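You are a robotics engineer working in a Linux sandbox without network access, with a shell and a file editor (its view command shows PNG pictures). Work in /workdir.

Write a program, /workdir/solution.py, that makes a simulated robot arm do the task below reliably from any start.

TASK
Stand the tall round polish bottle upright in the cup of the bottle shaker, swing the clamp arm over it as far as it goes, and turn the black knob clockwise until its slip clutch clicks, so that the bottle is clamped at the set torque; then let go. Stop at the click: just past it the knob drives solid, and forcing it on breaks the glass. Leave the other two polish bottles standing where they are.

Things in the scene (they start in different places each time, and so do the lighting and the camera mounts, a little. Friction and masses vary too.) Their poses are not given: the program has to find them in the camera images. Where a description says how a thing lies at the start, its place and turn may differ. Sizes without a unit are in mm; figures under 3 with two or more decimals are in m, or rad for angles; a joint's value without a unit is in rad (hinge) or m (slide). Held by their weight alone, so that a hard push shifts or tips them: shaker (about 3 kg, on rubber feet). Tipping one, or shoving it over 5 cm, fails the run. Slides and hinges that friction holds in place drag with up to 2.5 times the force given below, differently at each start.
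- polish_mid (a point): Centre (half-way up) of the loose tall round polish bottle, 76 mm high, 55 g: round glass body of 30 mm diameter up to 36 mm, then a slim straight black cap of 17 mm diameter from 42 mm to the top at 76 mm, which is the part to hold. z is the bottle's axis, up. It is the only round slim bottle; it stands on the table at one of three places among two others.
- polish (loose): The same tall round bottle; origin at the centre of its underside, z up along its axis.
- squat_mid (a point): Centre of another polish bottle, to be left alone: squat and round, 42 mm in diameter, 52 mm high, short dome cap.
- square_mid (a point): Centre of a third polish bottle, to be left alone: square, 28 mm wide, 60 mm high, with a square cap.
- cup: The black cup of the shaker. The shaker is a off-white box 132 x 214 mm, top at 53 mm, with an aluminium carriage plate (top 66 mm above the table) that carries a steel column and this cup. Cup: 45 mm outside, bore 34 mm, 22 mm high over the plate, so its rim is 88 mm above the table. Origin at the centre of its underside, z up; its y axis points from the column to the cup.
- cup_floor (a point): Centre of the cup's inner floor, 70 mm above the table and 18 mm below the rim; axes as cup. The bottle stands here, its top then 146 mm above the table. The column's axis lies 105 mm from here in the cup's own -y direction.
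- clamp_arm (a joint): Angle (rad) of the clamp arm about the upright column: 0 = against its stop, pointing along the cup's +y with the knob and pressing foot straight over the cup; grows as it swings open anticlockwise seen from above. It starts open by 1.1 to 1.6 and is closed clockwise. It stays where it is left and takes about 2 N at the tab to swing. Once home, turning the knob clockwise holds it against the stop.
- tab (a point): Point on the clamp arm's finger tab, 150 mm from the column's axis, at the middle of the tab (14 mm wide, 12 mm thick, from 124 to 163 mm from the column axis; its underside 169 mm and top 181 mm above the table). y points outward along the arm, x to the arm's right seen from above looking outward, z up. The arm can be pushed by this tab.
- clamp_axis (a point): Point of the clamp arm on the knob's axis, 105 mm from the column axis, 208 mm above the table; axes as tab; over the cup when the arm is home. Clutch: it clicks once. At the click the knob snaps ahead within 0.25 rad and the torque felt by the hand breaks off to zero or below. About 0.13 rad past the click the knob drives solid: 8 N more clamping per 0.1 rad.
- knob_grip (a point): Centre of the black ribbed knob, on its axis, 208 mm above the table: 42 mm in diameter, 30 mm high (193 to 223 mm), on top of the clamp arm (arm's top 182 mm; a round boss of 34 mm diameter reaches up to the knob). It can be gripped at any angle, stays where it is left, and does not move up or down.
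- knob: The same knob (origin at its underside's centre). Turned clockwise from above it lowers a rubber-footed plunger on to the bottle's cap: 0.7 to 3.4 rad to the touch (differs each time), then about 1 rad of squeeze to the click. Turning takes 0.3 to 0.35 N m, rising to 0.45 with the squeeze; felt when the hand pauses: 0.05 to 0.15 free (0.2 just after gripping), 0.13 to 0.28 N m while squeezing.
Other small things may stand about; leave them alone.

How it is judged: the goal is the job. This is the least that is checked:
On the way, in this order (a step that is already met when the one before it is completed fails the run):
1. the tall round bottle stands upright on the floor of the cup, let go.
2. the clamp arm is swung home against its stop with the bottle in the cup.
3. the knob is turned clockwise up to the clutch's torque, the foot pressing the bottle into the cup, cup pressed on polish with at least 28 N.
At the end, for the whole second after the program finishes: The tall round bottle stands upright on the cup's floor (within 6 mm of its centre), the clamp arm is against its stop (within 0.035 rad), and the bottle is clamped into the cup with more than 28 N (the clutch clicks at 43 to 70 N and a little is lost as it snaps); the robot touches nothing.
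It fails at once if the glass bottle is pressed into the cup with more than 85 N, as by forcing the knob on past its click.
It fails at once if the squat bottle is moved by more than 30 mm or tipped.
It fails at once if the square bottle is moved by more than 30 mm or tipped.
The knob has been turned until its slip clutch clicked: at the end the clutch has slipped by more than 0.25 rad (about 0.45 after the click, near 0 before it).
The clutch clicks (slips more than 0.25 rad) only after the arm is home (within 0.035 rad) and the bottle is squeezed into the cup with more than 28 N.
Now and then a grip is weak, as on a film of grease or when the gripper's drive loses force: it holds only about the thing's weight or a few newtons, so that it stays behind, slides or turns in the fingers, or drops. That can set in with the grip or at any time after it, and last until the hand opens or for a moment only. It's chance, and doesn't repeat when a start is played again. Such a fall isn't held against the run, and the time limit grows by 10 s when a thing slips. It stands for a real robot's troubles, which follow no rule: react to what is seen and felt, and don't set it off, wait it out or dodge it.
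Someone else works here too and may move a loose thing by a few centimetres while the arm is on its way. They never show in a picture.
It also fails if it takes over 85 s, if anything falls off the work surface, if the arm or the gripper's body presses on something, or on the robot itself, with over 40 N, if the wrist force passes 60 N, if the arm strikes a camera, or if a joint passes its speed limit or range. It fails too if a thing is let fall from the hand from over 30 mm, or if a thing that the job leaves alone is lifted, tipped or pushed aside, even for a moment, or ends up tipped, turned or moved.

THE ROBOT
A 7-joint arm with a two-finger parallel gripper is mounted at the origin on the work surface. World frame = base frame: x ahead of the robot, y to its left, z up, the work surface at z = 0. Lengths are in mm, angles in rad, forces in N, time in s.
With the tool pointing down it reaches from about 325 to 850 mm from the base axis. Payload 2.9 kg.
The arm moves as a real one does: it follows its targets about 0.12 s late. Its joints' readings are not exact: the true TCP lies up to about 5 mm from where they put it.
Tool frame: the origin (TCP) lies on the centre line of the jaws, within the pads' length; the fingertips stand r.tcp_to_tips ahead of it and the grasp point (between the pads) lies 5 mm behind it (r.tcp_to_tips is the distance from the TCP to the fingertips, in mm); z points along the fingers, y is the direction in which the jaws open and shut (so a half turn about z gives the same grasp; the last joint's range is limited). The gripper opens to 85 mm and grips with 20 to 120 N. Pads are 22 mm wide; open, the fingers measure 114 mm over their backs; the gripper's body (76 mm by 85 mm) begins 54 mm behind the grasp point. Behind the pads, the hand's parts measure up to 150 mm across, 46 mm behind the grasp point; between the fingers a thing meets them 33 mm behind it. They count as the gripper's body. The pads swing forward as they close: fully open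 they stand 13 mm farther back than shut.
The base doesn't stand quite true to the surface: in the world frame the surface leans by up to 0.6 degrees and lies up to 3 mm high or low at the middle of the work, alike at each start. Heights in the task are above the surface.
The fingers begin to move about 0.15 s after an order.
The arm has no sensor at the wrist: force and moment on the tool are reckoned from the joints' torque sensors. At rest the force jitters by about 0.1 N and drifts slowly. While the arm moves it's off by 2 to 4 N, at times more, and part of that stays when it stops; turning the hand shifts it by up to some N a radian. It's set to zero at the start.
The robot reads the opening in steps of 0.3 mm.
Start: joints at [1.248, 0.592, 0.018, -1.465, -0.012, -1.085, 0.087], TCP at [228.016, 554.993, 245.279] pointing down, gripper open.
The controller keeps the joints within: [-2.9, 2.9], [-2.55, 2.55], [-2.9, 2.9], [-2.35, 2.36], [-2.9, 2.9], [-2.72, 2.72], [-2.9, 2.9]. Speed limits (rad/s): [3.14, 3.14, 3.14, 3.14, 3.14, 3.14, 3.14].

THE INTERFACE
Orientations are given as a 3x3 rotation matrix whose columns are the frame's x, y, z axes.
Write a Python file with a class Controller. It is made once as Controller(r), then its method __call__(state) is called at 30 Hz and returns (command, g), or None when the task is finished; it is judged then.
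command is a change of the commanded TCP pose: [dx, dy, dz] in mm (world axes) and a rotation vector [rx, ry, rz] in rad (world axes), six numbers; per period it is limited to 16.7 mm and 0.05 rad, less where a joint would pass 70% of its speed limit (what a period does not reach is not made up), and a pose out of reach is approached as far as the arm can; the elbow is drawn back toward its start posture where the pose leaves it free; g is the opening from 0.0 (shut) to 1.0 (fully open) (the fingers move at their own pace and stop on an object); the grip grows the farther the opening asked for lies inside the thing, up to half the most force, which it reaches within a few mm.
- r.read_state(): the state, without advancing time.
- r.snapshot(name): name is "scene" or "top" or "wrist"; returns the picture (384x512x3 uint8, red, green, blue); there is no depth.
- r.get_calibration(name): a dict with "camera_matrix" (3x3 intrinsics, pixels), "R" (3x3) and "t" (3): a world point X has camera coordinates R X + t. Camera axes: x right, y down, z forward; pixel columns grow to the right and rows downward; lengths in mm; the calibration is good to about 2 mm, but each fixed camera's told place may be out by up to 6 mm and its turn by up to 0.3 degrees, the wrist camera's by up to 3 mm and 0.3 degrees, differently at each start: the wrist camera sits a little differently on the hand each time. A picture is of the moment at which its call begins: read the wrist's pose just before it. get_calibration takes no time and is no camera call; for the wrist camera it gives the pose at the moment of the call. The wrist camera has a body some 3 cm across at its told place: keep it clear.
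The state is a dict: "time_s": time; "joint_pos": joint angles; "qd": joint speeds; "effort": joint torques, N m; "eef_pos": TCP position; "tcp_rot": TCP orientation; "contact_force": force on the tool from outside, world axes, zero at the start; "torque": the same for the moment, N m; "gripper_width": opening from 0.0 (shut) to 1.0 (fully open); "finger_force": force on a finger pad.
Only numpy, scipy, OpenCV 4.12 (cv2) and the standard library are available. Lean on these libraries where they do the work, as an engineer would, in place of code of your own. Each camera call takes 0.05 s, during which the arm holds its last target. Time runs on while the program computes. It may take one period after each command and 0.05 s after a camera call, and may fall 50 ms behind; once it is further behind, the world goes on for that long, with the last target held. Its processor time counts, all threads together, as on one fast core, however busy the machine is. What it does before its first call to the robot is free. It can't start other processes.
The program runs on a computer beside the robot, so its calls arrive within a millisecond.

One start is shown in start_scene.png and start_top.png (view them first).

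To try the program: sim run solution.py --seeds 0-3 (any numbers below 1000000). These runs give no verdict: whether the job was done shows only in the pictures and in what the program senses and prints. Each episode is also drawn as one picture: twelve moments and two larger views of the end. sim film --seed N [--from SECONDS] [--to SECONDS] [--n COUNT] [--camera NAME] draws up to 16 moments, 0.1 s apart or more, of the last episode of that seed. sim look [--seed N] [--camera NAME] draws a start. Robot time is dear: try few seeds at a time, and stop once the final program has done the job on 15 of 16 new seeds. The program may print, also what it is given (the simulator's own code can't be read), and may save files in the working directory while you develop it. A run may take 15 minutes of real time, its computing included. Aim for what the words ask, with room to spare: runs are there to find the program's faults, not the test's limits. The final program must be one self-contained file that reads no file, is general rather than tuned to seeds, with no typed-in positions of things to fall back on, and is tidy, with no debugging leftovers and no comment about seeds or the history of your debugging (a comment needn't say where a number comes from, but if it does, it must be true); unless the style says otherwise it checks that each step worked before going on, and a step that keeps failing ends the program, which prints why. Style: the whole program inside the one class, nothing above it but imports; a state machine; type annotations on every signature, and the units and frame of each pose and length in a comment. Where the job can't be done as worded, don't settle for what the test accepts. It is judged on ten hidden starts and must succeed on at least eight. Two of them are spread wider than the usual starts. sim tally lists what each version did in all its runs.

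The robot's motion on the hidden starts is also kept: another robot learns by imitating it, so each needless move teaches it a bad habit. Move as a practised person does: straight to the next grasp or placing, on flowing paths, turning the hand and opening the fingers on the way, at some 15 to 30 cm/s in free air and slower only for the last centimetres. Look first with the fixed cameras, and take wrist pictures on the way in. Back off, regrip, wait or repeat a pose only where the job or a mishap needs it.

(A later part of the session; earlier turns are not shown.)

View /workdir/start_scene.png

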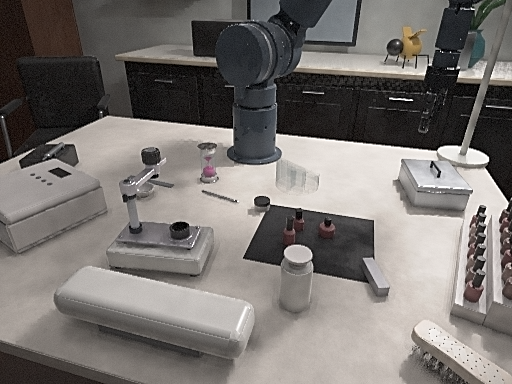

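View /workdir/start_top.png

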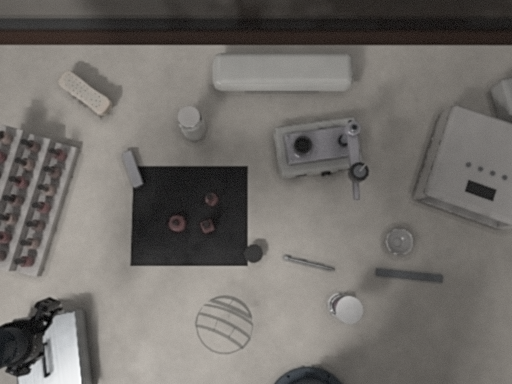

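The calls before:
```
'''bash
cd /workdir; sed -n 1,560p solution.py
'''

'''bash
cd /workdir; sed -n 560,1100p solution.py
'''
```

```text
from collections import Counter, deque
from functools import partial
from typing import Any, Callable, Generator, Optional, Union

import cv2
import numpy as np
from scipy import ndimage
from scipy.optimize import least_squares, linear_sum_assignment
from scipy.spatial.transform import Rotation
from scipy.stats import theilslopes


class Controller:
    """Stands the tall polish bottle in the shaker's cup, swings the clamp arm home and turns the knob to its click.

    States: survey -> fetch -> carry -> insert -> swing -> grip -> turn -> leave. A bottle that has shifted in the
    fingers leads to replace, a lost one to search and, if it has fallen over, to stand. Each state is a generator
    that yields one order per period and returns the name of the next state.

    Lengths are in mm, angles in rad, forces in N and times in s, all in the world frame unless a comment says
    otherwise. A pose is the TCP's [x, y, z, yaw, tilt]: yaw is the bearing of the tool's x axis (the camera's
    side), tilt the lean about the jaws' axis, 0 with the tool pointing down. A bottle's place is the centre of
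    its underside.
    """

    Order = tuple[np.ndarray, float]
    Steps = Generator[Order, None, Any]
    Target = Union[np.ndarray, Callable[[], np.ndarray]]  # a pose, or a function giving the latest one
    View = dict[str, Any]  # a picture, with the camera's and the hand's pose at that moment

    PERIOD = 1 / 30  # s
    LAG = 0.15  # s from an order until the arm is there
    SMOOTHING = 13  # periods over which the path's corners are rounded off
    TRIM_GAIN = 0.3  # share of the arm's shortfall that is made up per period
    STROKE = 85.0  # mm, the jaws' full opening
    FAST = 250.0  # mm/s in free air
    SPIN = 1.4  # rad/s in free air
    KNOB_SPIN = 0.75  # rad/s: slow enough for the hand to stop within the clutch's snap
    WIND = 1.8  # rad by which the wrist is wound back for the knob, so that one grip does the whole turn
    WRIST_END = 2.75  # rad, the last joint is not turned farther
    CAP_GRIP = 65.0  # mm from the bottle's underside up to the TCP
    CARRY_TURN = 1.65  # rad from the way to the cup to the hand's yaw
    HOVER = 44.0  # mm from the rim up to the bottle's underside, where its descent begins
    RIM, CUP_DEPTH, KNOB_TOP = 88.0, 18.0, 223.0  # mm above the table, below the rim, above the table
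    KNOB_RADIUS, PUSH_RADIUS = 105.0, 151.0  # mm from the column's axis to the knob's, and to the pushing pad
    MAX_TRIES = 4

    def __init__(self, r: Any) -> None:
        cv2.setNumThreads(1)
        self.r = r
        # World x, y (mm) of the 2.5 mm cells in which the shaker is sought.
        self.grid = np.stack(np.meshgrid(np.arange(300, 850, 2.5), np.arange(-400, 400, 2.5), indexing="ij"), -1)
        self.shapes = self._bottle_shapes()
        self.state = r.read_state()

        self.goal = np.r_[self.state["eef_pos"], self._bearing(self.state["tcp_rot"][:, 0]), 0.0]  # pose, unsmoothed
        self.pose = self.goal.copy()  # pose, smoothed
        self.trail: deque[np.ndarray] = deque()  # the latest goals
        self.window = np.zeros(0)  # the weights that smooth them
        self._hold()
        self.sent_pos, self.sent_rot = self.goal[:3].copy(), self._rotation(self.goal)  # the commanded TCP
        self.history = deque([np.r_[self.state["time_s"], self.sent_pos]], 12)  # time and commanded x, y, z
        self.trim = np.zeros(3)  # mm added to the command against the joints' friction
        self.trim_gain: Union[float, np.ndarray] = self.TRIM_GAIN  # for all axes, or for each
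        self.sinking = False  # whether the path last led downward
        self.give: Optional[Callable[[], np.ndarray]] = None  # mm by which the hand yields to the force on it
        self.opening = self.STROKE  # mm
        self.free_forces: list[np.ndarray] = []  # yaw and world force read while the hand was empty

        self.mount = np.zeros(3)  # mm, tool frame: where the pads are seen, less where they should be
        self.bottles = np.zeros((0, 3))  # places of the three bottles
        self.votes = np.zeros(0)  # for each bottle, the evidence that it is the tall one
        self.decoys = np.zeros((0, 3))  # places of the red things in the first pictures
        self.lying = 0.0  # bearing of the fallen bottle's cap from its underside
        self.slant = 0.0  # its angle from upright
        self.axis = np.zeros(3)  # its direction toward the cap
        self.fallen = np.zeros(3)  # place of the fallen bottle
        self.grasped = np.zeros(3)  # mm, tool frame: the bottle's place when it was gripped
        self.held = np.zeros(3)  # mm, tool frame: its place now
        self.shift = 0.0  # mm by which it seemed to have moved along the tool's x in the last picture
        self.cup = np.zeros(3)  # centre of the cup's rim
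        self.carry_yaw = 0.0  # the hand's yaw over the cup
        self.knob = np.zeros(3)  # centre of the knob's top
        self.column = np.zeros(2)  # x, y of the column's axis
        self.cup_seen = self.knob_seen = False  # by the wrist camera
        self.placed = False  # whether the bottle has been seen standing in the cup
        self.turned = 0.0  # how far the knob has been turned

        self.failures: Counter[str] = Counter()
        self.states = {"survey": self._survey, "fetch": self._fetch, "carry": self._carry, "insert": self._insert,
                       "swing": self._swing, "grip": self._grip, "turn": self._turn, "leave": self._leave,
                       "replace": self._replace, "search": self._search, "stand": self._stand}
        self.name = "survey"
        self.steps = self._survey()

    def __call__(self, state: dict[str, Any]) -> Optional[Order]:
        self.state = state
        while self.name != "end":
            try:
                return next(self.steps)
            except StopIteration as finished:
                self.name = finished.value
                if self.name != "end":
                    self.steps = self.states[self.name]()
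        return None

    def _retry(self, why: str, then: str, tries: int = MAX_TRIES) -> str:
        """Name of the state that follows a failed check: `then`, or the end if this keeps happening."""
        self.failures[why] += 1
        spent = self.failures[why] >= tries
        print(f"{self.state['time_s']:.1f} s: {why}; {'giving up' if spent else 'trying again'}")
        return "end" if spent else then

    # ---------------------------------------------------------------- states

    def _survey(self) -> Steps:
        """Find the things with the fixed cameras, and true up the wrist camera on the open pads."""
        yield self._tick()
        top, scene = self._look("top"), self._look("scene")
        self.mount = np.zeros(3)
        self.mount = self._find_pads(self._look("wrist"))
        if not self._find_bottles(top, scene):
            return self._retry("the three bottles were not found", "survey")
        if not self._find_shaker(top, scene):
            return self._retry("the shaker was not found", "survey")
        return "fetch"

    def _fetch(self) -> Steps:
        """Grip the tall bottle's cap from above, keeping it in sight all the way in."""
        self.opening = 48.0
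        aimed = self._bottle().copy()
        self._face_cup(aimed)
        poses = [np.r_[aimed[:2], self.CAP_GRIP, self.carry_yaw + turn, 0] for turn in np.arange(-1.5, 1.6, 0.25)]
        yaw = self._best_pose(poses, self.carry_yaw)[3]

        def over(z: float) -> np.ndarray:
            return np.r_[self._bottle()[:2], z, yaw, 0.0]

        def displaced() -> bool:
            return np.linalg.norm(self._bottle() - aimed) > 8

        yield from self._go(partial(over, np.clip(self.goal[2], 110, 135)), self.FAST, watch=self._track_bottles)
        aimed, pressed = self._bottle().copy(), self._press_guard(12)

        def trouble() -> bool:
            return displaced() or pressed()

        at_cap = partial(over, self.CAP_GRIP)
        stopped = yield from self._go(at_cap, 110, watch=self._track_bottles, every=6, stop=trouble)
        stopped = stopped or (yield from self._arrive(at_cap, 8, stop=trouble))
        if not stopped:
            self._track_bottles()
        if stopped or displaced():
            if self.state["eef_pos"][2] < 120:  # the fingers are too low to be steered on
                self._halt()
                yield from self._go(self._at_height(max(self.goal[2], 115)), 150)
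            return self._retry("the bottle was not where expected", "fetch" if displaced() else "search", 6)
        yield from self._arrive(at_cap, 2.5, 3.5)
        if not (yield from self._close(17)):
            yield from self._open(48)
            return self._retry("the cap was not gripped firmly", "search")
        view = self._look("wrist")
        self.grasped = view["rot"].T @ (self._bottle() - view["tcp"])
        self.grasped = self.held = self._fit_held(view)
        self.shift = 0.0
        return "carry"

    def _carry(self) -> Steps:
        """Lift the bottle and bring it over the cup, watching both."""
        lifted = self._at_height(self.CAP_GRIP + 85)
        legs = [(lifted, 200), *self._detour(lifted), (partial(self._short_of_cup, 65), self.FAST),
                (partial(self._over_cup, self.HOVER), 120), (partial(self._over_cup, 28), 70)]
        for target, speed in legs:
            if (yield from self._go(target, speed, watch=self._track_carry, every=5, stop=self._empty)):
                return self._retry("the bottle slipped out", "search")
        if not self.cup_seen:
            yield from self._view_cup()
        return "insert" if self.cup_seen else self._retry("the cup was not seen from close by", "end", 1)

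    def _insert(self) -> Steps:
        """Lower the bottle by feel to the cup's floor and let go; if it meets the rim, try again a little to one side.

        The descent is steady and starts high, because the hand strays by some mm wherever a joint stops or reverses.
        """
        offsets = np.stack(np.meshgrid(*[np.arange(-6, 6.1, 0.25)] * 2), -1)  # mm, world x and y, from the cup as seen
        belief = (1 + (offsets ** 2).sum(-1) / 4) ** -2.0  # that the bore is there
        aside = np.zeros(2)

        def over(height: float) -> np.ndarray:
            return self._over_cup(height) + np.r_[aside, 0, 0, 0]

        def touched() -> bool:
            return pressed() or self._empty()

        for _ in range(5):
            self.trim_gain, pressed = self.TRIM_GAIN * np.array([1, 1, 0]), self._press_guard(8)
            stopped = yield from self._go(partial(over, 14), 55, watch=self._track_carry, every=7, stop=touched)
            self.trim_gain = self.trim_gain / 2
            stopped = stopped or (yield from self._go(partial(over, 4), 17, stop=touched))
            free, pressed = self.state["contact_force"], self._press_guard(5)
            stopped = stopped or (yield from self._go(partial(over, -self.CUP_DEPTH - 14), 17, stop=touched))
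            self.trim_gain = self.TRIM_GAIN
            self._halt()
            if self._empty() or not stopped:
                yield from self._open(48)
                return self._retry("the bottle slipped out", "search")
            underside = self.state["eef_pos"] + self.state["tcp_rot"] @ self.held - self.cup
            if underside[2] < -12.5:  # the rim can push a weakly held bottle up to 10 mm into the hand
                yield from self._open(48, 28)
                return "swing"
            if not -4.5 < underside[2] < 6:
                return self._retry("the bottle has shifted in the fingers", "replace")

            # The bore is not within its 2 mm of play from here, and more likely lies the way the rim pushes.
            print(f"{self.state['time_s']:.1f} s: the bottle touched the rim")
            ways, push = offsets - underside[:2], (self.state["contact_force"] - free)[:2]
            apart = np.linalg.norm(ways, axis=2) + 1e-6
            belief *= np.clip(apart - 1.3, 0.03, 1) * np.exp(ways @ push / apart / max(np.linalg.norm(push), 3))
            aside[:] = offsets.reshape(-1, 2)[ndimage.gaussian_filter(belief, 4).argmax()]
            clear = over(self.HOVER)
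            yield from self._go(self._at_height(clear[2]), 120)
            yield from self._arrive(clear, 12)
        return self._retry("the bottle does not go into the cup", "replace", 3)

    def _swing(self) -> Steps:
        """Push the tab round with one pad of the open hand until the pad feels the stop."""
        home = self._arm_bearings()[0]
        yaw = float(np.clip(self._bearing(self.cup) + self.WIND, home, home + 0.6))

        def watch() -> None:
            view = self._look("wrist")
            self.placed = self.placed or self._in_cup(view)
            if self._fit_knob(view) and not self.failures["the clamp arm is not home"]:
                self._place_column()

        def behind(gap: float, height: float) -> np.ndarray:
            return self._pusher(self._arm_bearings()[1], gap, height, yaw)

        risen = np.r_[self.goal[:2], self.knob[2] + 17, self.goal[3] + 0.3 * (yaw - self.goal[3]), 0]
        yield from self._go(risen, self.FAST)
        self.opening = self.STROKE
        yield from self._go(partial(behind, 16, 22), self.FAST, watch=watch, every=7)
        if not self.placed:
            return self._retry("the bottle is not seen standing in the cup", "search")
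        pressed = self._press_guard(12)
        if (yield from self._go(partial(behind, 12, -51), 160, watch=watch, every=6, stop=pressed)):
            self._halt()
            return self._retry("the finger met something beside the tab", "swing")

        home, start = self._arm_bearings()
        drags: deque[float] = deque(maxlen=12)

        def at_stop() -> bool:
            force = self.state["finger_force"]  # the mean of both pads: half the push
            if force > 0.3:
                drags.append(force)
            near = abs(self._wrap(self._bearing(self._pad() - self.column) - home)) < 0.22
            return force > 6 or (near and len(drags) > 5 and force > np.median(drags) + 0.8)

        legs = [(self._pusher(start, 0, -51, yaw), 70)]
        legs += [(self._pusher(a, 0, -51, yaw), 170) for a in np.arange(start - 0.11, home + 0.15, -0.11)]
        legs += [(self._pusher(home + 0.045, 0, -51, yaw), 60), (self._pusher(home - 0.09, 0, -51, yaw), 13)]
        stopped = False
        for target, speed in legs:
            stopped = stopped or (yield from self._go(target, speed, stop=at_stop))
        self._halt()
        self.goal[:2] += 1.5 * self._unit(home + np.pi / 2)
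        self._hold()
        self.knob[:2], self.knob_seen = self.cup[:2], False
        yield from self._go(self.goal + np.r_[8 * self._unit(home + np.pi / 2), 6, 0, 0], 120)
        return "grip" if stopped else self._retry("the clamp arm's stop was not felt", "grip")

    def _grip(self) -> Steps:
        """Hop over the knob with the wrist wound back, check that the arm is home, and centre the jaws on the knob."""
< truncated lines 275-282 >
...lf._arrive(partial(over, 22), 25)
        self._track_knob()
        if not self.knob_seen:
            yield from self._arrive(partial(over, 22), 4)
            self._track_knob()
        if not self.knob_seen:
            return self._retry("the knob was not seen over the cup", "grip")
        home, now = self._arm_bearings()
        if now - home > 0.07:
            return self._retry("the clamp arm is not home", "swing")
        self.opening = 62.0
        yield from self._go(partial(over, -13), 90)
        yield from self._arrive(partial(over, -13), 12)
        self._track_knob()
        yield from self._arrive(partial(over, -13), 0.8, 3.5)
        return "turn"

    def _turn(self) -> Steps:
        """Turn the knob until its torque breaks off, and let go. Its pointer tells a click from a slipping grip."""
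        self.give, self.trim_gain = self._yielding(), 0.12
        firm = yield from self._close(42)
        gripped, start = self._pointer(self._look("wrist")), self._hand_yaw()
        unloaded = self._unload_guard()

        def weak() -> bool:
            return self.state["finger_force"] < 15

        def finished() -> bool:
            return unloaded() or weak()

        broke_off = False
        if firm:
            self._hold(smoothing=5)
            end = self.goal - [0, 0, 0, self.WRIST_END - self.state["joint_pos"][6], 0]
            broke_off = (yield from self._go(end, self.FAST, self.KNOB_SPIN, stop=finished)) and not weak()
            self._hold(self.pose)
            yield self._tick()
        stopped = self._pointer(self._look("wrist"))
        yield from self._open(62, 50)
        self.give, self.trim_gain = None, self.TRIM_GAIN
        released = self._pointer(self._look("wrist"))

        # Once let go, the knob springs ahead of the hand if the clutch has clicked, and back if it has not.
        snap = self._wrap(stopped - released)
        ahead = self._wrap(gripped - released + 2.5) - 2.5  # in a slipping grip it may have stayed far behind
        self.turned += start - self._hand_yaw() + ahead
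        if firm and self.turned > 0.9 and (snap > 0.05 or ahead > (-0.02 if broke_off else 0.05)):
            return "leave"
        if self.turned > 5.5:
            return self._retry("the clutch does not click", "end", 1)
        yaw = max(self.goal[3], self._bearing(self.cup) + self.WIND - self.turned)
        centred = np.r_[self.knob - [0, 0, 13], yaw, 0.0]
        yield from self._go(centred, 60)
        yield from self._arrive(centred, 0.8, 3.5)
        return self._retry("the knob needs a new grip", "turn", 6)

    def _leave(self) -> Steps:
        """Lift the open hand clear of the knob."""
        clear = self._at_height(self.knob[2] + 45)
        yield from self._go(clear, 160)
        yield from self._arrive(clear, 3)
        print(f"done: the clutch clicked after {self.turned:.1f} rad")
        return "end"

    def _replace(self) -> Steps:
        """Take the bottle back to where it stood, for a new grip."""
        poses = [np.r_[self._bottle(), self.goal[3] + turn, 0] for turn in np.arange(-1.5, 1.6, 0.25)]
        for pose in poses:
            pose[:3] -= self._rotation(pose).apply(self.held)
        down = self._best_pose(poses, self.goal[3])
        yield from self._go(self._at_height(self._over_cup(self.HOVER)[2]), 120, stop=self._empty)
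        yield from self._go(np.r_[down[:2], self.goal[2], down[3:]], self.FAST, stop=self._empty)
        yield from self._set_down(down, 24)
        return "search"

    def _set_down(self, down: np.ndarray, margin: float) -> Steps:
        """Lower the bottle to pose `down`, the last `margin` mm by feel, and let go."""
        if not (yield from self._go(down + [0, 0, margin, 0, 0], 110, stop=self._empty)):
            yield from self._arrive(down + [0, 0, margin, 0, 0], 8, stop=self._empty)
            self.trim_gain = 0.0
            yield from self._go(down - [0, 0, 15, 0, 0], 9, stop=self._press_guard(4))
            self.trim_gain = self.TRIM_GAIN
        self._halt()
        yield from self._open(48)

    def _search(self) -> Steps:
        """Find the bottle again after a mishap, and see whether it is in the cup, aslant in it, standing or lying."""
        self.opening = max(self.opening, 48.0)
        self._hold(self.pose)
        last = self.state["eef_pos"].copy()
        above = np.r_[self.goal[:2], max(self.goal[2], 150), self.goal[3], 0]
        yield from self._go(above, 200)
        yield from self._arrive(above, 5)
        place = self._stray([self._look(name) for name in ("wrist", "scene", "top")], last)
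        for _ in range(8):
            if place is None:
                break
            above = np.r_[place[:2], max(150, place[2] + 125), self.goal[3], 0]
            if self._path_clearance(self.goal, above) < 15:
                above[2] = self.KNOB_TOP + 30
                yield from self._go(self._at_height(above[2]), 200)
            if np.linalg.norm(above[:3] - self.goal[:3]) > 30:
                yield from self._go(above, self.FAST)
                yield from self._arrive(above, 5)
            else:
                yield from self._wait(5)
            view = self._look("wrist")
            before, place = place, self._stray([view], place)
            if place is None or np.linalg.norm(place - before) > 2:
                continue
            if place[2] > 0 and self._in_cup(view):
                self.placed = True
                return "swing"
            red = self._redness(view)
            upright = self._match(view, red, place, *self.shapes[0])[0] if place[2] == 0 else 0.0
            fallen = self._fit_fallen(view, red, place, np.arange(0, 2 * np.pi, np.pi / 8))
            if max(upright, fallen) < 0.8:
                break
            if fallen > upright:
                return self._retry("the bottle has fallen over", "stand")
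            self._bottle()[:] = place
            return "fetch"
        return self._retry("the bottle is not seen at rest", "search")

    def _stand(self) -> Steps:
        """Take the fallen bottle by its cap with the hand aslant, and stand it up where it first stood."""
        self.opening = 40.0

        def at_cap(lean: float, flip: int, back: float) -> np.ndarray:
            yaw = self.lying + np.pi * (flip > 0)
            yaw = self._bearing(self.fallen) + self._wrap(yaw - self._bearing(self.fallen))
            pose = np.r_[self.fallen + 62 * self.axis + [0, 0, 6], yaw, -flip * lean]
            pose[:3] -= back * self._rotation(pose).as_matrix()[:, 2]
            return pose

        def merit(way: tuple[float, int]) -> float:
            pose = at_cap(*way, 0)
            room = self._path_clearance(at_cap(*way, 60), pose)
            wound = max(abs(pose[3] - self._bearing(self.fallen)) - 2.0, 0)
            return min(room, 15) + 10 * way[0] + way[1] - 40 * wound - 20 * self._stretch(pose)

        def watch() -> None:
            view = self._look("wrist")
            place = self._stray([view], self.fallen + 20 * self.axis)
            if place is not None and self._unhidden(view, place + self.shapes[0][0]).mean() > 0.9:
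                self._fit_fallen(view, self._redness(view), place, np.array([self.lying]))

        leans = np.maximum(self.slant - np.radians([45, 60, 75]), 0)
        lean, flip = max([(lean, flip) for lean in leans for flip in (1, -1)], key=merit)
        if self._path_clearance(at_cap(lean, flip, 60), at_cap(lean, flip, 0)) < 0:
            return self._retry("the fallen bottle lies too close to other things", "end", 1)
        yield from self._go(np.r_[at_cap(lean, flip, 60)[:2], self.goal[2], at_cap(lean, flip, 60)[3:]], self.FAST, 1.0)
        yield from self._go(partial(at_cap, lean, flip, 50), 160)
        yield from self._arrive(partial(at_cap, lean, flip, 50), 6)
        watch()
        pressed = self._press_guard(10)
        yield from self._go(partial(at_cap, lean, flip, 8), 70, stop=pressed)
        if (yield from self._go(partial(at_cap, lean, flip, 0), 20, stop=pressed)):
            self._halt()
        else:
            yield from self._arrive(partial(at_cap, lean, flip, 0), 1.5, 3, stop=pressed)
        if not (yield from self._close(17)):
            yield from self._open(40)
            return self._retry("the fallen bottle was not gripped", "search")

        self.held = self.state["tcp_rot"].T @ (self.fallen - self.state["eef_pos"]) * [1, 0, 1]
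        ways = [np.r_[self._bottle(), yaw, flip * (self.slant - lean)]
                for yaw in self._bearing(self._bottle()) + np.arange(-2.0, 2.1, 0.25)]
        for pose in ways:
            pose[:3] -= self._rotation(pose).apply(self.held)
        down = self._best_pose(ways, self.goal[3])
        lifted = self._at_height(self.goal[2] + 100)
        for target, speed in ((lifted, 150), (np.r_[down[:2], max(lifted[2], down[2] + 75), down[3:]], 200)):
            if (yield from self._go(target, speed, 0.9, stop=self._empty)):
                return self._retry("the bottle slipped out", "search")
        yield from self._set_down(down, 12)
        yield from self._go(self.goal + np.r_[-35 * self.state["tcp_rot"][:, 2] + [0, 0, 25], 0, 0], 120)
        yield from self._go(np.r_[self._bottle()[:2], 150, self.goal[3], 0], 200, 1.0)
        yield from self._wait(self.SMOOTHING)
        return "search"

    # ---------------------------------------------------------------- geometry

    @staticmethod
    def _unit(bearing: Any) -> np.ndarray:
        return np.stack([np.cos(bearing), np.sin(bearing)], -1)

    @staticmethod
    def _bearing(vector: np.ndarray) -> float:
        return float(np.arctan2(vector[1], vector[0]))

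    @staticmethod
    def _wrap(angle: float) -> float:
        return (angle + np.pi) % (2 * np.pi) - np.pi

    @staticmethod
    def _rotation(pose: np.ndarray) -> Rotation:
        return Rotation.from_euler("ZYX", [pose[3], pose[4], np.pi])

    def _bottle(self) -> np.ndarray:
        """Place of the tall bottle on the table."""
        return self.bottles[self.votes.argmax()]

    def _at_height(self, z: float) -> np.ndarray:
        """The present goal, moved up or down to world z (mm)."""
        return np.r_[self.goal[:2], z, self.goal[3:]]

    def _face_cup(self, start: np.ndarray) -> None:
        """Choose the carrying yaw so that, coming from `start`, the wrist camera sees the cup beside the bottle."""
        self.carry_yaw = self._wrap(self._bearing(self.cup[:2] - start[:2]) + self.CARRY_TURN)

    def _over_cup(self, height: float) -> np.ndarray:
        """Pose with the held bottle upright over the cup, its underside `height` mm above the rim."""
        pose = np.r_[self.cup + [0, 0, height], self.carry_yaw, 0.0]
        pose[:3] -= self._rotation(pose).apply(self.held)
        return pose

    def _short_of_cup(self, distance: float) -> np.ndarray:
        """Pose `distance` mm before the end of the way to the cup."""
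        return self._over_cup(self.HOVER) - np.r_[distance * self._unit(self.carry_yaw - self.CARRY_TURN), 0, 0, 0]

    def _place_column(self) -> None:
        """The column is equally far from the cup and from the knob, which stands open anticlockwise."""
        chord = (self.knob - self.cup)[:2]
        rise = np.sqrt(self.KNOB_RADIUS ** 2 - chord @ chord / 4)
        self.column = self.cup[:2] + chord / 2 + rise * self._unit(self._bearing(chord) + np.pi / 2)

    def _arm_bearings(self) -> tuple[float, float]:
        """Bearings of the clamp arm from the column: at its stop, and now."""
        home = self._bearing(self.cup[:2] - self.column)
        return home, home + self._wrap(self._bearing(self.knob[:2] - self.column) - home)

    def _pusher(self, bearing: float, gap: float, height: float, yaw: float) -> np.ndarray:
        """Pose `height` mm over the knob's top, with one open pad `gap` mm behind the tab of an arm at `bearing`."""
        behind, across = self._unit(bearing + np.pi / 2), self._unit(yaw + np.pi / 2)
        pad_depth = 11 * abs(behind @ self._unit(yaw)) + 6 * abs(behind @ across)  # mm, its centre to its corner
        pad = self.column + self.PUSH_RADIUS * self._unit(bearing) + (7 + pad_depth + gap) * behind
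        return np.r_[pad + 47 * across, self.knob[2] + height, yaw, 0.0]

    def _pad(self) -> np.ndarray:
        """World x, y of the pushing pad's centre."""
        return (self.state["eef_pos"] + 47 * self.state["tcp_rot"][:, 1])[:2]

    def _clearance(self, pose: np.ndarray) -> float:
        """Least distance (mm) from the half-open hand at `pose` to the shaker and the bottles to be left alone."""
        # Spheres: tool x, y, z and radius of the pads, the knuckles, the body and the camera.
        hand = np.array([(0, 27, 0, 13), (0, -27, 0, 13), (0, 32, -24, 16), (0, -32, -24, 16), (0, 42, -58, 24),
                         (0, -42, -58, 24), (0, 0, -100, 48), (0, 0, -160, 48), (0, 0, -230, 60), (77, -6, -128, 22)])
        along, arm = (self._unit(bearing) for bearing in self._arm_bearings())
        # Upright cylinders: world x, y, radius and top.
        things = [(*self.knob[:2], 21, 223), (*(self.column + 150 * arm), 15, 181),
                  (*self.column, 20, 195), (*self.cup[:2], 23, 88)]
        things += [(*(self.column + d * along), 70, 66) for d in (20, 65, 110)]
        for place in np.delete(self.bottles, self.votes.argmax(), 0):
            things += [(*place[:2], 21, 32), (*place[:2], 11, 60)]
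        things = np.array(things)
        centres = (self._rotation(pose).apply(hand[:, :3]) + pose[:3])[:, None]
        beside = np.linalg.norm(centres[..., :2] - things[:, :2], axis=2) - things[:, 2]
        above = centres[..., 2] - things[:, 3]
        return float((np.hypot(np.maximum(beside, 0), np.maximum(above, 0)) - hand[:, 3:]).min())

    def _path_clearance(self, start: np.ndarray, end: np.ndarray) -> float:
        return min(self._clearance(pose) for pose in np.linspace(start, end, 12))

    def _best_pose(self, poses: list[np.ndarray], yaw: float) -> np.ndarray:
        """Of the poses with room around the hand and a well-bent wrist, the one nearest to `yaw`."""
        merits = [min(self._clearance(pose), 20) - 6 * abs(pose[3] - yaw) - 40 * self._stretch(pose) for pose in poses]
        return poses[int(np.argmax(merits))]

    def _stretch(self, pose: np.ndarray) -> float:
        """How far (0 to 1) the tool points away from the base, which straightens the wrist until its joints race."""
        return max(float(self._rotation(pose).apply([0, 0, 1])[:2] @ self._unit(self._bearing(pose))), 0.0)

    def _detour(self, start: np.ndarray) -> list[tuple[np.ndarray, float]]:
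        """A pose and speed that lead round the open clamp arm, if it is in the straight way to the cup."""
        end = self._over_cup(self.HOVER)
        if self._path_clearance(start, end) > min(20, self._clearance(end) - 3):
            return []
        via = end[:2] + 110 * self._unit(self._arm_bearings()[0])
```

```text
        via = end[:2] + 110 * self._unit(self._arm_bearings()[0])
        self._face_cup(via)
        return [(np.r_[via, end[2], self.carry_yaw, 0], self.FAST)]

    # ---------------------------------------------------------------- motion

    def _tick(self) -> Order:
        """The next order: the smoothed goal, plus a trim for what the arm falls short of its earlier orders."""
        self.trail.append(self.goal.copy())
        pose = self.window @ np.array(self.trail)
        if abs(pose[2] - self.pose[2]) > 0.05:
            self.sinking = pose[2] < self.pose[2]
        still = abs(pose - self.pose)[3:].max() < 1e-3
        self.pose = pose
        due = self._sent(self.LAG)
        calm = 1 / (1 + (np.linalg.norm(self.sent_pos - due) / 8) ** 2)
        shortfall = np.clip(due - self.state["eef_pos"] + (self.give() if self.give else 0), -15, 15)
        self.trim += np.clip(self.trim_gain * calm * (shortfall - self.trim), -0.6, 0.6)

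        shift = self.pose[:3] + self.trim - self.sent_pos
        if self.sinking and not self.give and 0 < shift[2] < 3:
            shift[2] = 0.0  # backing up in a descent would make the joints stick twice
        shift *= 16.0 / max(np.linalg.norm(shift), 16.0)
        if still and not self.give:  # take up what the joints' speed limits have swallowed of earlier turns
            askew = self.sent_rot * Rotation.from_matrix(self.state["tcp_rot"]).inv()
            self.sent_rot = askew ** (-0.1 * max(1 - 0.012 / max(askew.magnitude(), 1e-9), 0)) * self.sent_rot
        turn = (self._rotation(self.pose) * self.sent_rot.inv()).as_rotvec()
        turn *= 0.049 / max(np.linalg.norm(turn), 0.049)
        self.sent_pos = self.sent_pos + shift
        self.sent_rot = Rotation.from_rotvec(turn) * self.sent_rot
        self.history.append(np.r_[self.state["time_s"], self.sent_pos])
        if self.state["finger_force"] < 0.1 and abs(self.pose[4]) < 0.05:
            self.free_forces.append(np.r_[self._hand_yaw(), self.state["contact_force"]])
        return np.r_[shift, turn], self.opening / self.STROKE

    def _sent(self, age: float) -> np.ndarray:
        """The TCP position that was commanded `age` s ago."""
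        past = np.array(self.history)
        return np.array([np.interp(self.state["time_s"] - age, past[:, 0], past[:, axis]) for axis in (1, 2, 3)])

    def _go(self, target: Target, speed: float, spin: float = SPIN, watch: Optional[Callable[[], Any]] = None,
            every: int = 10, stop: Optional[Callable[[], bool]] = None) -> Steps:
        """Run the goal straight to `target` at `speed` (mm/s) and `spin` (rad/s), calling `watch` `every` n periods.

        Returns True if `stop` cut it short. The arm is still under way at the end, so the next leg blends in.
        """
        count, periods = 0, np.inf
        while periods > 1:
            count += 1
            if stop and stop():
                return True
            if watch and count % every == 0:
                watch()
            rest = (target() if callable(target) else target) - self.goal
            periods = max(np.linalg.norm(rest[:3]) / speed, np.linalg.norm(rest[3:]) / spin) / self.PERIOD
            self.goal = self.goal + rest / max(periods, 1.0)
            yield self._tick()
        return False

    def _arrive(self, target: Target, within: float, height: Optional[float] = None,
                stop: Optional[Callable[[], bool]] = None) -> Steps:
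        """Let the arm catch up until it is `within` mm of `target` sideways and `height` mm (or the same) in z."""
        before = np.zeros(3)
        for count in range(40):
            if stop and stop():
                return True
            self.goal = (target() if callable(target) else target).copy()
            miss = self.goal[:3] - self.state["eef_pos"]
            actual = Rotation.from_matrix(self.state["tcp_rot"])
            askew = (self._rotation(self.goal) * actual.inv()).magnitude() > max(0.04, within / 100)
            drift = 3 * (miss - before)[:2] if count else np.zeros(2)  # mm in the next three periods
            centred = max(np.linalg.norm(miss[:2]), np.linalg.norm(miss[:2] + drift)) < within
            if centred and abs(miss[2]) < (height or within) and not askew and (count or within > 3):
                break
            before = miss
            yield self._tick()
        return False

    def _wait(self, periods: int) -> Steps:
        for _ in range(periods):
            yield self._tick()

    def _hold(self, pose: Optional[np.ndarray] = None, smoothing: int = SMOOTHING) -> None:
        """Drop the rest of the path and stay at `pose` or the goal. New paths are smoothed over `smoothing` periods."""
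        self.goal = (self.goal if pose is None else pose).copy()
        self.trail = deque([self.goal.copy()] * smoothing, smoothing)
        self.window = np.hanning(smoothing + 2)[1:-1] / np.hanning(smoothing + 2).sum()

    def _halt(self) -> None:
        """Stay where the arm was a moment ago, taking back the travel that is already ordered."""
        self._hold(np.r_[self._sent(self.LAG + self.PERIOD) - self.trim, self.pose[3:]])

    def _close(self, width: float) -> Steps:
        """Shut the jaws; returns whether they hold something about `width` mm wide firmly."""
        gain, self.opening = self.trim_gain, 0.0
        self.trim_gain = gain if self.give else 0.0  # trimming would jog the hand
        for count in range(30):
            yield self._tick()
            if self.state["finger_force"] > 40 or (count > 6 and self._empty()):
                break
        yield self._tick()
        self.trim_gain = gain
        return self.state["finger_force"] > 15 and abs(self.state["gripper_width"] * self.STROKE - width) < 6

    def _open(self, width: float, enough: Optional[float] = None) -> Steps:
        """Open the jaws to `width` mm, and wait until they are `enough` mm apart (by default nearly all of it)."""
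        self.opening = width
        for _ in range(30):
            yield self._tick()
            if self.state["gripper_width"] * self.STROKE > (enough or width - 8):
                return

    # ---------------------------------------------------------------- touch

    def _empty(self) -> bool:
        """Whether the shut jaws have lost the cap."""
        return self.state["gripper_width"] * self.STROKE < 9

    def _hand_yaw(self) -> float:
        """The hand's measured yaw, counted through whole turns like the pose's."""
        return self.pose[3] + self._wrap(self._bearing(self.state["tcp_rot"][:, 0]) - self.pose[3])

    def _unload_guard(self) -> Callable[[], bool]:
        """A test for the torque on the steadily turning hand having broken off.

        The moment reading can be as noisy as the click is large. But the wrist gives a little under its load, and so
        the hand leaps ahead of its steady turn by a few mrad, which the joints' readings show cleanly.
        """
        track: deque[tuple[float, float]] = deque(maxlen=3)  # time and yaw

        def unloaded() -> bool:
            track.append((self.state["time_s"], self._hand_yaw()))
            elapsed, turned = np.subtract(track[-1], track[0])
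            return -turned - self.KNOB_SPIN * elapsed > 0.001
        return unloaded

    def _press_guard(self, limit: float) -> Callable[[], bool]:
        """A test for the upward force on the hand having risen by `limit` N from now."""
        rest = self.state["contact_force"][2]

        def pressed() -> bool:
            return self.state["contact_force"][2] - rest > limit
        return pressed

    def _yielding(self) -> Callable[[], np.ndarray]:
        """A function giving how far (mm) the hand should yield to the knob, while holding the arm lightly to its stop.

        The force reading has an offset that turns with the hand; it is estimated from the readings in free air.
        """
        samples = np.array(self.free_forces)
        phases, forces = np.exp(1j * samples[:, 0]), samples[:, 1] + 1j * samples[:, 2]
        turning = np.linalg.lstsq(np.c_[phases, np.ones(len(phases))], forces, rcond=None)[0][0]
        fixed, vertical = (forces - turning * phases)[-10:].mean(), samples[-10:, 3].mean()
        fixed += 2.0 * np.exp(1j * (self._arm_bearings()[0] + np.pi / 2))  # N from the stop

        def give() -> np.ndarray:
            offset = fixed + turning * np.exp(1j * self._hand_yaw())
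            felt = self.state["contact_force"] - [offset.real, offset.imag, vertical]
            return np.clip(felt * [0.3, 0.3, 0.2], -5, 5)
        return give

    # ---------------------------------------------------------------- pictures

    def _look(self, name: str) -> View:
        """Take a picture. `eye` is the camera's place; `lens` maps a world ray from it to homogeneous pixels."""
        state, camera = self.r.read_state(), self.r.get_calibration(name)
        eye = -camera["R"].T @ camera["t"]
        if name == "wrist":
            eye -= state["tcp_rot"] @ self.mount
        return {"rgb": self.r.snapshot(name).astype(np.float32), "eye": eye, "focal": camera["camera_matrix"][0, 0],
                "lens": camera["camera_matrix"] @ camera["R"], "tcp": state["eef_pos"], "rot": state["tcp_rot"],
                "width": state["gripper_width"] * self.STROKE}

    @staticmethod
    def _project(view: View, points: np.ndarray) -> np.ndarray:
        rays = (points - view["eye"]) @ view["lens"].T
        return rays[..., :2] / rays[..., 2:]

    @staticmethod
    def _on_plane(view: View, pixel: np.ndarray, z: float) -> np.ndarray:
        """The world point at height z (mm) that is seen at `pixel`."""
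        ray = np.linalg.solve(view["lens"], np.r_[pixel, 1.0])
        return view["eye"] + ray * (z - view["eye"][2]) / ray[2]

    @staticmethod
    def _scale(view: View, point: np.ndarray) -> float:
        """Pixels per mm at a world point."""
        return view["focal"] / ((point - view["eye"]) @ view["lens"][2])

    @staticmethod
    def _sample(image: np.ndarray, pixels: np.ndarray) -> np.ndarray:
        return cv2.remap(image, pixels.astype(np.float32), None, cv2.INTER_LINEAR, borderMode=cv2.BORDER_REPLICATE)

    @staticmethod
    def _grey(view: View) -> np.ndarray:
        return cv2.GaussianBlur(cv2.cvtColor(view["rgb"], cv2.COLOR_RGB2GRAY), (0, 0), 0.7)

    @staticmethod
    def _redness(view: View) -> np.ndarray:
        """Red less the other colours, as a share of the picture's white."""
        some = view["rgb"][::8, ::8].reshape(-1, 3)
        white = np.median(some[some.sum(1) >= np.percentile(some.sum(1), 75)], 0)
        return cv2.GaussianBlur(cv2.transform(view["rgb"], np.array([[1.0, -0.5, -0.5]]) / white), (0, 0), 0.7)

    def _unhidden(self, view: View, points: np.ndarray, holding: bool = False) -> np.ndarray:
        """Which world points lie in the wrist picture, clear of the fingers and the held bottle."""
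        half = view["width"] / 2
        tips = 14 - 13 * (half / 42.5) ** 2.5  # mm ahead of the TCP
        solids = []  # corners in mm, tool frame
        for side in (-1, 1):
            solids.append([(x, side * (half + y), tips + z) for x in (-10, 10)
                           for y, z in ((0, 0), (8, 0), (0, -38), (12, -38))])
            solids.append([(x, side * y, z) for x in (-12, 9)
                           for y, z in ((half + 1, tips - 42), (half + 30, tips - 42), (70, -70), (14, -70))])
        if holding:
            solids.append(self.held - self.shapes[0][0])
        clear = np.zeros(view["rgb"].shape[:2], np.uint8)
        clear[4:322, 4:-4] = 1  # the palm fills the rows below
        for solid in solids:
            corners = self._project(view, np.array(solid) @ view["rot"].T + view["tcp"])
            cv2.fillConvexPoly(clear, cv2.convexHull(corners.astype(np.int32)), 0)
        return self._sample(cv2.erode(clear, np.ones((3, 3))), self._project(view, points)[None])[0] > 0

    def _fit_outline(self, view: View, image: np.ndarray, model: Callable[[np.ndarray], np.ndarray], along: np.ndarray,
                     guess: np.ndarray, spans: tuple[int, ...], gamma: float) -> tuple[np.ndarray, float]:
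        """Fit the world points `model(values)` to edges in `image`; returns the values and the share that fits.

        `along` is the outline's direction at each point, with the brighter side on its left. Each round seeks the
        edges within `spans` pixels. Undoing the picture's `gamma` keeps bright things from seeming too big.
        """
        values = np.array(guess, float)
        for span in spans:
            points = model(values)
            pixels = self._project(view, points)
            tangent = self._project(view, points + 0.1 * along) - pixels
            normal = tangent[:, ::-1] * [1, -1] / np.linalg.norm(tangent, axis=1, keepdims=True)
            steps = np.arange(-span - 1, span + 1.01, 0.25)
            profile = self._sample(image, pixels[:, None] + steps[:, None] * normal[:, None]) ** gamma
            rise = ndimage.gaussian_filter1d(profile[:, 8:] - profile[:, :-8], 1.5)
            edges = pixels + steps[4:-4][rise.argmax(1), None] * normal
            weight = np.clip(rise.max(1) / max(np.median(rise.max(1)), 1e-6), 0, 1)

            def misses(trial: np.ndarray) -> np.ndarray:
                return weight * ((self._project(view, model(trial)) - edges) * normal).sum(1)
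            fit = least_squares(misses, values, loss="cauchy", f_scale=0.6, x_scale="jac", max_nfev=12, ftol=1e-3)
            values = fit.x
        return values, float(np.mean((abs(fit.fun) < 0.8 * weight) & (weight > 0.3)))

    def _match(self, view: View, red: np.ndarray, place: np.ndarray, body: np.ndarray,
               cap: np.ndarray) -> tuple[float, np.ndarray]:
        """Best correlation of a bottle's red silhouette with the picture near `place`, and the place that gives it."""
        centre = place + body.mean(0)
        middle = self._project(view, centre)
        half = int(36 * self._scale(view, centre)) + 2  # pixels
        model = np.zeros((4 * (2 * half + 1),) * 2, np.uint8)
        for part, value in ((body, 255), (cap, 0)):
            corners = (self._project(view, place + part) - middle + half + 0.5) * 4 - 0.5
            cv2.fillConvexPoly(model, cv2.convexHull(np.rint(corners * 16).astype(np.int32)), value, shift=4)
        zoom, margin = (2, 6) if half < 25 else (1, 10)
        model = cv2.resize(model, None, fx=zoom / 4, fy=zoom / 4, interpolation=cv2.INTER_AREA).astype(np.float32)
        patch = cv2.getRectSubPix(red, (2 * (half + margin) + 1,) * 2, tuple(middle.tolist()))
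        scores = cv2.matchTemplate(cv2.resize(patch, None, fx=zoom, fy=zoom),
                                   cv2.GaussianBlur(model, (0, 0), 1.1 * zoom), cv2.TM_CCOEFF_NORMED)
        _, best, _, pixel = cv2.minMaxLoc(scores)
        return best, place + self._on_plane(view, middle + np.array(pixel) / zoom - margin, centre[2]) - centre

    # ---------------------------------------------------------------- the hand and the shaker in the pictures
< truncated lines 268-297 >
...greed[peaks]))
        (cups, cup_scores), (knobs, knob_scores) = found
        apart = np.linalg.norm(cups[:, None] - knobs, axis=2)
        scores = np.where((apart > 85) & (apart < 175), cup_scores[:, None] + knob_scores, 0)
        if scores.size == 0 or scores.max() < 0.3:
            return False
        i, j = np.unravel_index(scores.argmax(), scores.shape)
        self.cup, self.knob = np.r_[cups[i], self.RIM], np.r_[knobs[j], self.KNOB_TOP]
        self._place_column()
        return True

    def _fit_circle(self, view: View, centre: np.ndarray, radius: float, sign: int, arc: float,
                    reach: float) -> Optional[np.ndarray]:
        """Centre of a level circle within `reach` mm of `centre`, from its `arc` farthest from the camera.

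        `sign` is 1 if it is brighter inside, -1 if darker. Its size in the picture gives its height.
        """
        angles = self._bearing(centre - view["eye"]) + np.linspace(-arc / 2, arc / 2, 48, endpoint=False)
        ring = np.c_[self._unit(angles), np.zeros(len(angles))]
        if self._unhidden(view, centre + radius * ring).mean() < 0.8:
            return None
        grey = self._grey(view)
        shade = np.log(grey + 20)
        steps = np.arange(-reach, reach + 0.1, 1.5)
        tries = centre + np.stack(np.meshgrid(steps, steps, [0.0]), -1).reshape(-1, 1, 3)
        inside, outside = (self._sample(shade, self._project(view, tries + (radius + d) * ring[::2])) for d in (-2, 2))
        guess = tries[np.minimum(sign * (inside - outside), 0.25).mean(1).argmax(), 0]
        ring = ring[self._unhidden(view, guess + radius * ring)]
        if len(ring) < 0.85 * len(angles):
            return None
        along = sign * np.cross([0, 0, 1], ring)
        found, share = self._fit_outline(view, grey, partial(np.add, radius * ring), along, guess, (3, 2, 1), 1.8)
        return found if share > 0.72 and abs(found[2] - self.KNOB_TOP) < 6.5 else None

    def _fit_cup(self, view: View) -> None:
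        """Update the cup's x and y from a wrist picture, and move the rest of the shaker with it.

        Which parts of the rim are bright depends on the light, so the point is sought round which the picture is most
        nearly made of rings. Speed smears a picture and shifts it, so the latest one, taken most slowly, counts alone.
        """
        shade, centre = np.log(self._grey(view) + 20), self.cup
        radii = np.arange(14.5, 24.6, 0.7)  # mm
        rounds = [(4.8, 0.4, 48, 0.4)] if self.cup_seen else [(30, 1.5, 20, 0.8), (3.2, 0.4, 48, 0.8)]
        for reach, step, rays, least_seen in rounds:  # mm, mm, how many, their share
            ring = np.c_[self._unit(np.arange(rays) * 2 * np.pi / rays), np.zeros(rays)]
            seen = self._unhidden(view, centre + 16 * ring, True) & self._unhidden(view, centre + 23 * ring, True)
            if seen.mean() < least_seen:
                return
            steps = np.arange(-reach, reach + 0.1, step)
            depths = steps if seen.mean() > 0.8 else [0.0]  # with the far side hidden, the cup's foot could mislead
            shifts = np.stack(np.meshgrid(depths, steps, [0.0]), -1).reshape(-1, 1, 3) @ view["rot"].T
            tries = centre + shifts * [1, 1, 0]
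            points = tries + (radii[:, None, None] * ring[seen]).reshape(-1, 3)
            shades = self._sample(shade, self._project(view, points)).reshape(len(tries), len(radii), -1)
            scores = (np.tanh((shades[:, 2:] - shades[:, :-2]) / 0.25).mean(2) ** 2).sum(1)
            centre = tries[scores.argmax(), 0]
        if scores.max() > 0.8:
            shift, self.cup, self.cup_seen = centre - self.cup, centre, True
            self.knob, self.column = self.knob + shift, self.column + shift[:2]

    def _view_cup(self) -> Steps:
        """Hold the bottle out of the way for a clear look at the cup."""
        beside = self._short_of_cup(70)
        yield from self._go(beside, 150)
        yield from self._arrive(beside, 5)
        self._fit_cup(self._look("wrist"))
        yield from self._go(partial(self._over_cup, self.HOVER), 150)

    def _fit_knob(self, view: View) -> bool:
        """Update the knob from the grey disc on its top or, if glare hides that, from its far edge."""
        for radius, sign, arc in ((13.0, 1, 2 * np.pi), (20.3, -1, 3.6)):
            found = self._fit_circle(view, self.knob, radius, sign, arc, 9 if self.knob_seen else 24)
            if found is not None:
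                self.knob, self.knob_seen = found, True
                return True
        return False

    def _track_knob(self) -> None:
        self._fit_knob(self._look("wrist"))

    def _pointer(self, view: View) -> float:
        """Bearing of the white line on the gripped knob, from the hand's yaw."""
        self._fit_knob(view)
        radii, angles = np.arange(3, 17.0, 0.5), np.radians(np.arange(360))  # mm from the knob's axis
        rings = self.knob + radii[:, None, None] * np.c_[self._unit(angles), np.zeros(360)]
        grey = self._grey(view)
        shades = self._sample(np.log(grey + 20), self._project(view, rings))
        ridge = np.mean([shade - np.maximum(np.roll(shade, side), np.roll(shade, -side))
                         for shade, side in zip(shades, np.rint(np.degrees(2.6 / radii)).astype(int))], 0)
        rough = angles[ndimage.gaussian_filter1d(ridge, 2, mode="wrap").argmax()]
        across = np.arange(-4, 4.01, 0.1)  # mm
        strip = radii[:, None, None] * self._unit(rough) + across[:, None] * self._unit(rough + np.pi / 2)
        shades = self._sample(grey, self._project(view, self.knob + np.pad(strip, ((0, 0), (0, 0), (0, 1)))))
        line = np.maximum(shades - 0.7 * shades.max(1, keepdims=True) - 0.3 * shades.min(1, keepdims=True), 1e-9)
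        slope = theilslopes(line @ across / line.sum(1), radii).slope
        return rough + np.arctan(slope) - self._bearing(view["rot"][:, 0])

    # ---------------------------------------------------------------- the bottles in the pictures

    def _bottle_shapes(self) -> list[tuple[np.ndarray, np.ndarray]]:
        """Corners (mm, from its place) of body and cap of the tall, the squat and, at six turns, the square bottle."""
        def solid(profile: list[tuple[float, float]], corners: int = 16, turn: float = 0.0) -> np.ndarray:
            ring = self._unit(turn + np.arange(corners) * 2 * np.pi / corners)
            return np.vstack([np.c_[radius * ring, np.full(corners, z)] for radius, z in profile])

        return [(solid([(15, 0), (15, 36), (8.5, 42)]), solid([(8.5, 42), (8.5, 76)])),
                (solid([(21, 0), (21, 22), (8.5, 32)]), solid([(8.5, 32), (8.5, 50)])),
                *[(solid([(19, 0), (19, 31)], 4, turn), solid([(10, 32), (10, 60)], 4, turn))
                  for turn in np.arange(6) * np.pi / 12]]

    def _red_things(self, view: View, red: np.ndarray) -> np.ndarray:
        """Places on the table, within the arm's reach, of the red patches of a bottle's size."""
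        count, _, stats, centres = cv2.connectedComponentsWithStats((red > 0.045).astype(np.uint8))
        places = []
        for i in np.flatnonzero(stats[1:count, cv2.CC_STAT_AREA] > 15) + 1:
            middle = self._on_plane(view, centres[i], 22.0)
            area = stats[i, cv2.CC_STAT_AREA] / self._scale(view, middle) ** 2  # mm^2
            if 150 < area < 3200 and 200 < np.linalg.norm(middle[:2]) < 870:
                places.append(middle * [1, 1, 0])
        return np.array(places).reshape(-1, 3)

    def _tallness(self, view: View, red: np.ndarray, place: np.ndarray) -> float:
        """How much better the tall bottle's shape fits at `place` than the others'; 0 if it is half hidden."""
        scores = [self._match(view, red, place, *shape)[0] for shape in self.shapes]
        return float(np.clip(scores[0] - max(scores[1:]), -0.06, 0.06)) if max(scores) > 0.86 else 0.0

    def _find_bottles(self, top: View, scene: View) -> bool:
        """The three bottles are the squat one, which is plain to see from above, and its two nearest neighbours."""
        top_red, scene_red = self._redness(top), self._redness(scene)
        things = self._red_things(top, top_red)
        self.decoys = np.vstack([things, self._red_things(scene, scene_red)])
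        scores = np.array([[self._match(top, top_red, place, *shape)[0] for shape in self.shapes[:2]]
                           for place in things])
        alike = scores.reshape(-1, 2).max(1) > 0.75
        if alike.sum() < 3:
            return False
        things, scores = things[alike], scores[alike]
        squat = things[(2 * scores[:, 1] - scores[:, 0]).argmax()]
        self.bottles = things[np.argsort(np.linalg.norm(things - squat, axis=1))[:3]]
        self.decoys = self.decoys[np.linalg.norm(self.decoys[:, None] - self.bottles, axis=2).min(1) > 45]
        self.votes = np.array([self._tallness(top, top_red, place) + self._tallness(scene, scene_red, place)
                               for place in self.bottles]) / 2
        return True

    def _body_outline(self, toward: np.ndarray) -> tuple[np.ndarray, np.ndarray]:
        """Points and directions (mm, from the bottle's place) of the red body's outline for a camera lying `toward`."""
        half = np.arccos(min(15 / np.linalg.norm(toward[:2]), 1.0))
        shoulder, side = half + np.linspace(0, 0.7, 6), np.linspace(5, 31, 8)
        angles = np.r_[np.linspace(-half, half, 24), shoulder, -shoulder, [half] * 8, [-half] * 8]
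        angles += self._bearing(toward)
        foot = 3.5  # mm: the red fades out just above the underside
        points = np.c_[15 * self._unit(angles), np.r_[[foot] * 24, [36.0] * 12, side, side]]
        along = np.c_[self._unit(angles + np.pi / 2), np.zeros(len(angles))]
        along[36:44], along[44:] = (0, 0, 1), (0, 0, -1)
        return points, along

    def _fit_upright(self, view: View, red: np.ndarray, place: np.ndarray) -> tuple[np.ndarray, float]:
        """The exact place of the upright tall bottle close to `place`, and the share of its outline that fits."""
        points, along = self._body_outline(view["eye"] - place)
        seen = self._unhidden(view, points + place)
        if seen.mean() < 0.6:
            return place, 0.0

        def model(xy: np.ndarray) -> np.ndarray:
            return points[seen] + [*xy, place[2]]
        found, share = self._fit_outline(view, red, model, along[seen], place[:2], (4, 2), 1.0)
        return np.r_[found, place[2]], share

    def _fit_held(self, view: View) -> np.ndarray:
        """Place (mm, tool frame) of the held bottle, if its z is as it was gripped; the pads centre it in y."""
        red, place = self._redness(view), view["tcp"] + view["rot"] @ self.grasped
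        place = self._fit_upright(view, red, self._match(view, red, place, *self.shapes[0])[1])[0]
        bias = 1.7  # mm toward the camera, measured by feeling for the cup's walls with the held bottle
        return view["rot"].T @ (place - view["tcp"]) * [1, 0, 1] + [bias, 0, 0]

    def _track_bottles(self) -> None:
        """Follow the three bottles in a wrist picture, and add to the evidence on which is the tall one."""
        view = self._look("wrist")
        red = self._redness(view)
        places = self._red_things(view, red)
        apart = np.linalg.norm(self.bottles[:, None] - places, axis=2)
        for i, j in zip(*linear_sum_assignment(np.sqrt(np.minimum(apart, 90)))):
            if apart[i, j] < 90 and self._unhidden(view, places[j] + self.shapes[0][0]).mean() > 0.7:
                if abs(self.votes[i]) < 0.15:
                    self.votes[i] += self._tallness(view, red, places[j])
                found, share = places[j], 1.0
                if i == self.votes.argmax():
                    found, share = self._fit_upright(view, red, self._match(view, red, found, *self.shapes[0])[1])
                if share > 0.5:
                    self.bottles[i] = found

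    def _track_carry(self) -> None:
        """Near the cup, see from a wrist picture where it is, and whether the bottle has moved in the fingers."""
        apart = np.linalg.norm((self.cup - self.state["eef_pos"])[:2])
        if apart > 170:
            return
        view = self._look("wrist")
        self._fit_cup(view)
        if not 35 < apart < 130:
            return  # the dark cup, or red bottles, may lie behind the held one
        before, self.shift = self.shift, self._fit_held(view)[0] - self.grasped[0]
        if abs(self.shift - before) > 0.6:
            return  # two pictures must agree
        if self.shift > 1.0:  # the camera looks past the bottle aslant, so one that slides down seems to come closer
            eye = view["rot"].T @ (view["eye"] - view["tcp"]) - self.grasped
            self.held = self.grasped + [0, 0, -eye[2] * self.shift / (eye[0] - 13 - self.shift)]
        else:
            self.held = self.grasped + [self.shift, 0, 0]

    def _in_cup(self, view: View) -> bool:
        """Whether the wrist picture shows the bottle upright in the cup."""
        floor = self.cup - [0, 0, self.CUP_DEPTH]
        body, cap = self.shapes[0]
        body = np.c_[body[:, :2], np.maximum(body[:, 2], self.CUP_DEPTH)]
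        if self._unhidden(view, floor + body).mean() < 0.8:
            return False
        score, place = self._match(view, self._redness(view), floor, body, cap)
        return score > 0.79 and np.linalg.norm(place - floor) < 9

    def _stray(self, views: list[View], near: np.ndarray) -> Optional[np.ndarray]:
        """Place of the red thing nearest to `near` that is none of the known ones, from the first view that shows one.

        If it is seen against the cup's mouth, its middle there is returned instead.
        """
        known = np.vstack([self.decoys, np.delete(self.bottles, self.votes.argmax(), 0)])
        for view in views:
            places = self._red_things(view, self._redness(view))
            places = places[np.linalg.norm(places[:, None] - known, axis=2).min(1) > 24]
            for place in places:
                middle = self._on_plane(view, self._project(view, place + [0, 0, 22]), self.cup[2] + 14)
                if np.linalg.norm((middle - self.cup)[:2]) < 22:
                    return middle
            apart = np.linalg.norm((places - near)[:, :2], axis=1)
            if len(places) and apart.min() < 300:
                return places[apart.argmin()]
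        return None

    def _fit_fallen(self, view: View, red: np.ndarray, place: np.ndarray, bearings: np.ndarray) -> float:
        """Fit the bottle that lies near `place`, or sticks aslant in the cup there; returns the correlation.

        Its cap points toward one of `bearings` or close to it.
        """
        middle, slants = (place, np.arange(0.5, 1.55, 0.125)) if place[2] > 0 else (place + [0, 0, 15], [np.pi / 2])
        shade = np.log(self._grey(view) + 20)
        # Points (mm, bottle's frame, from the body's middle) along the cap and on either side of it.
```

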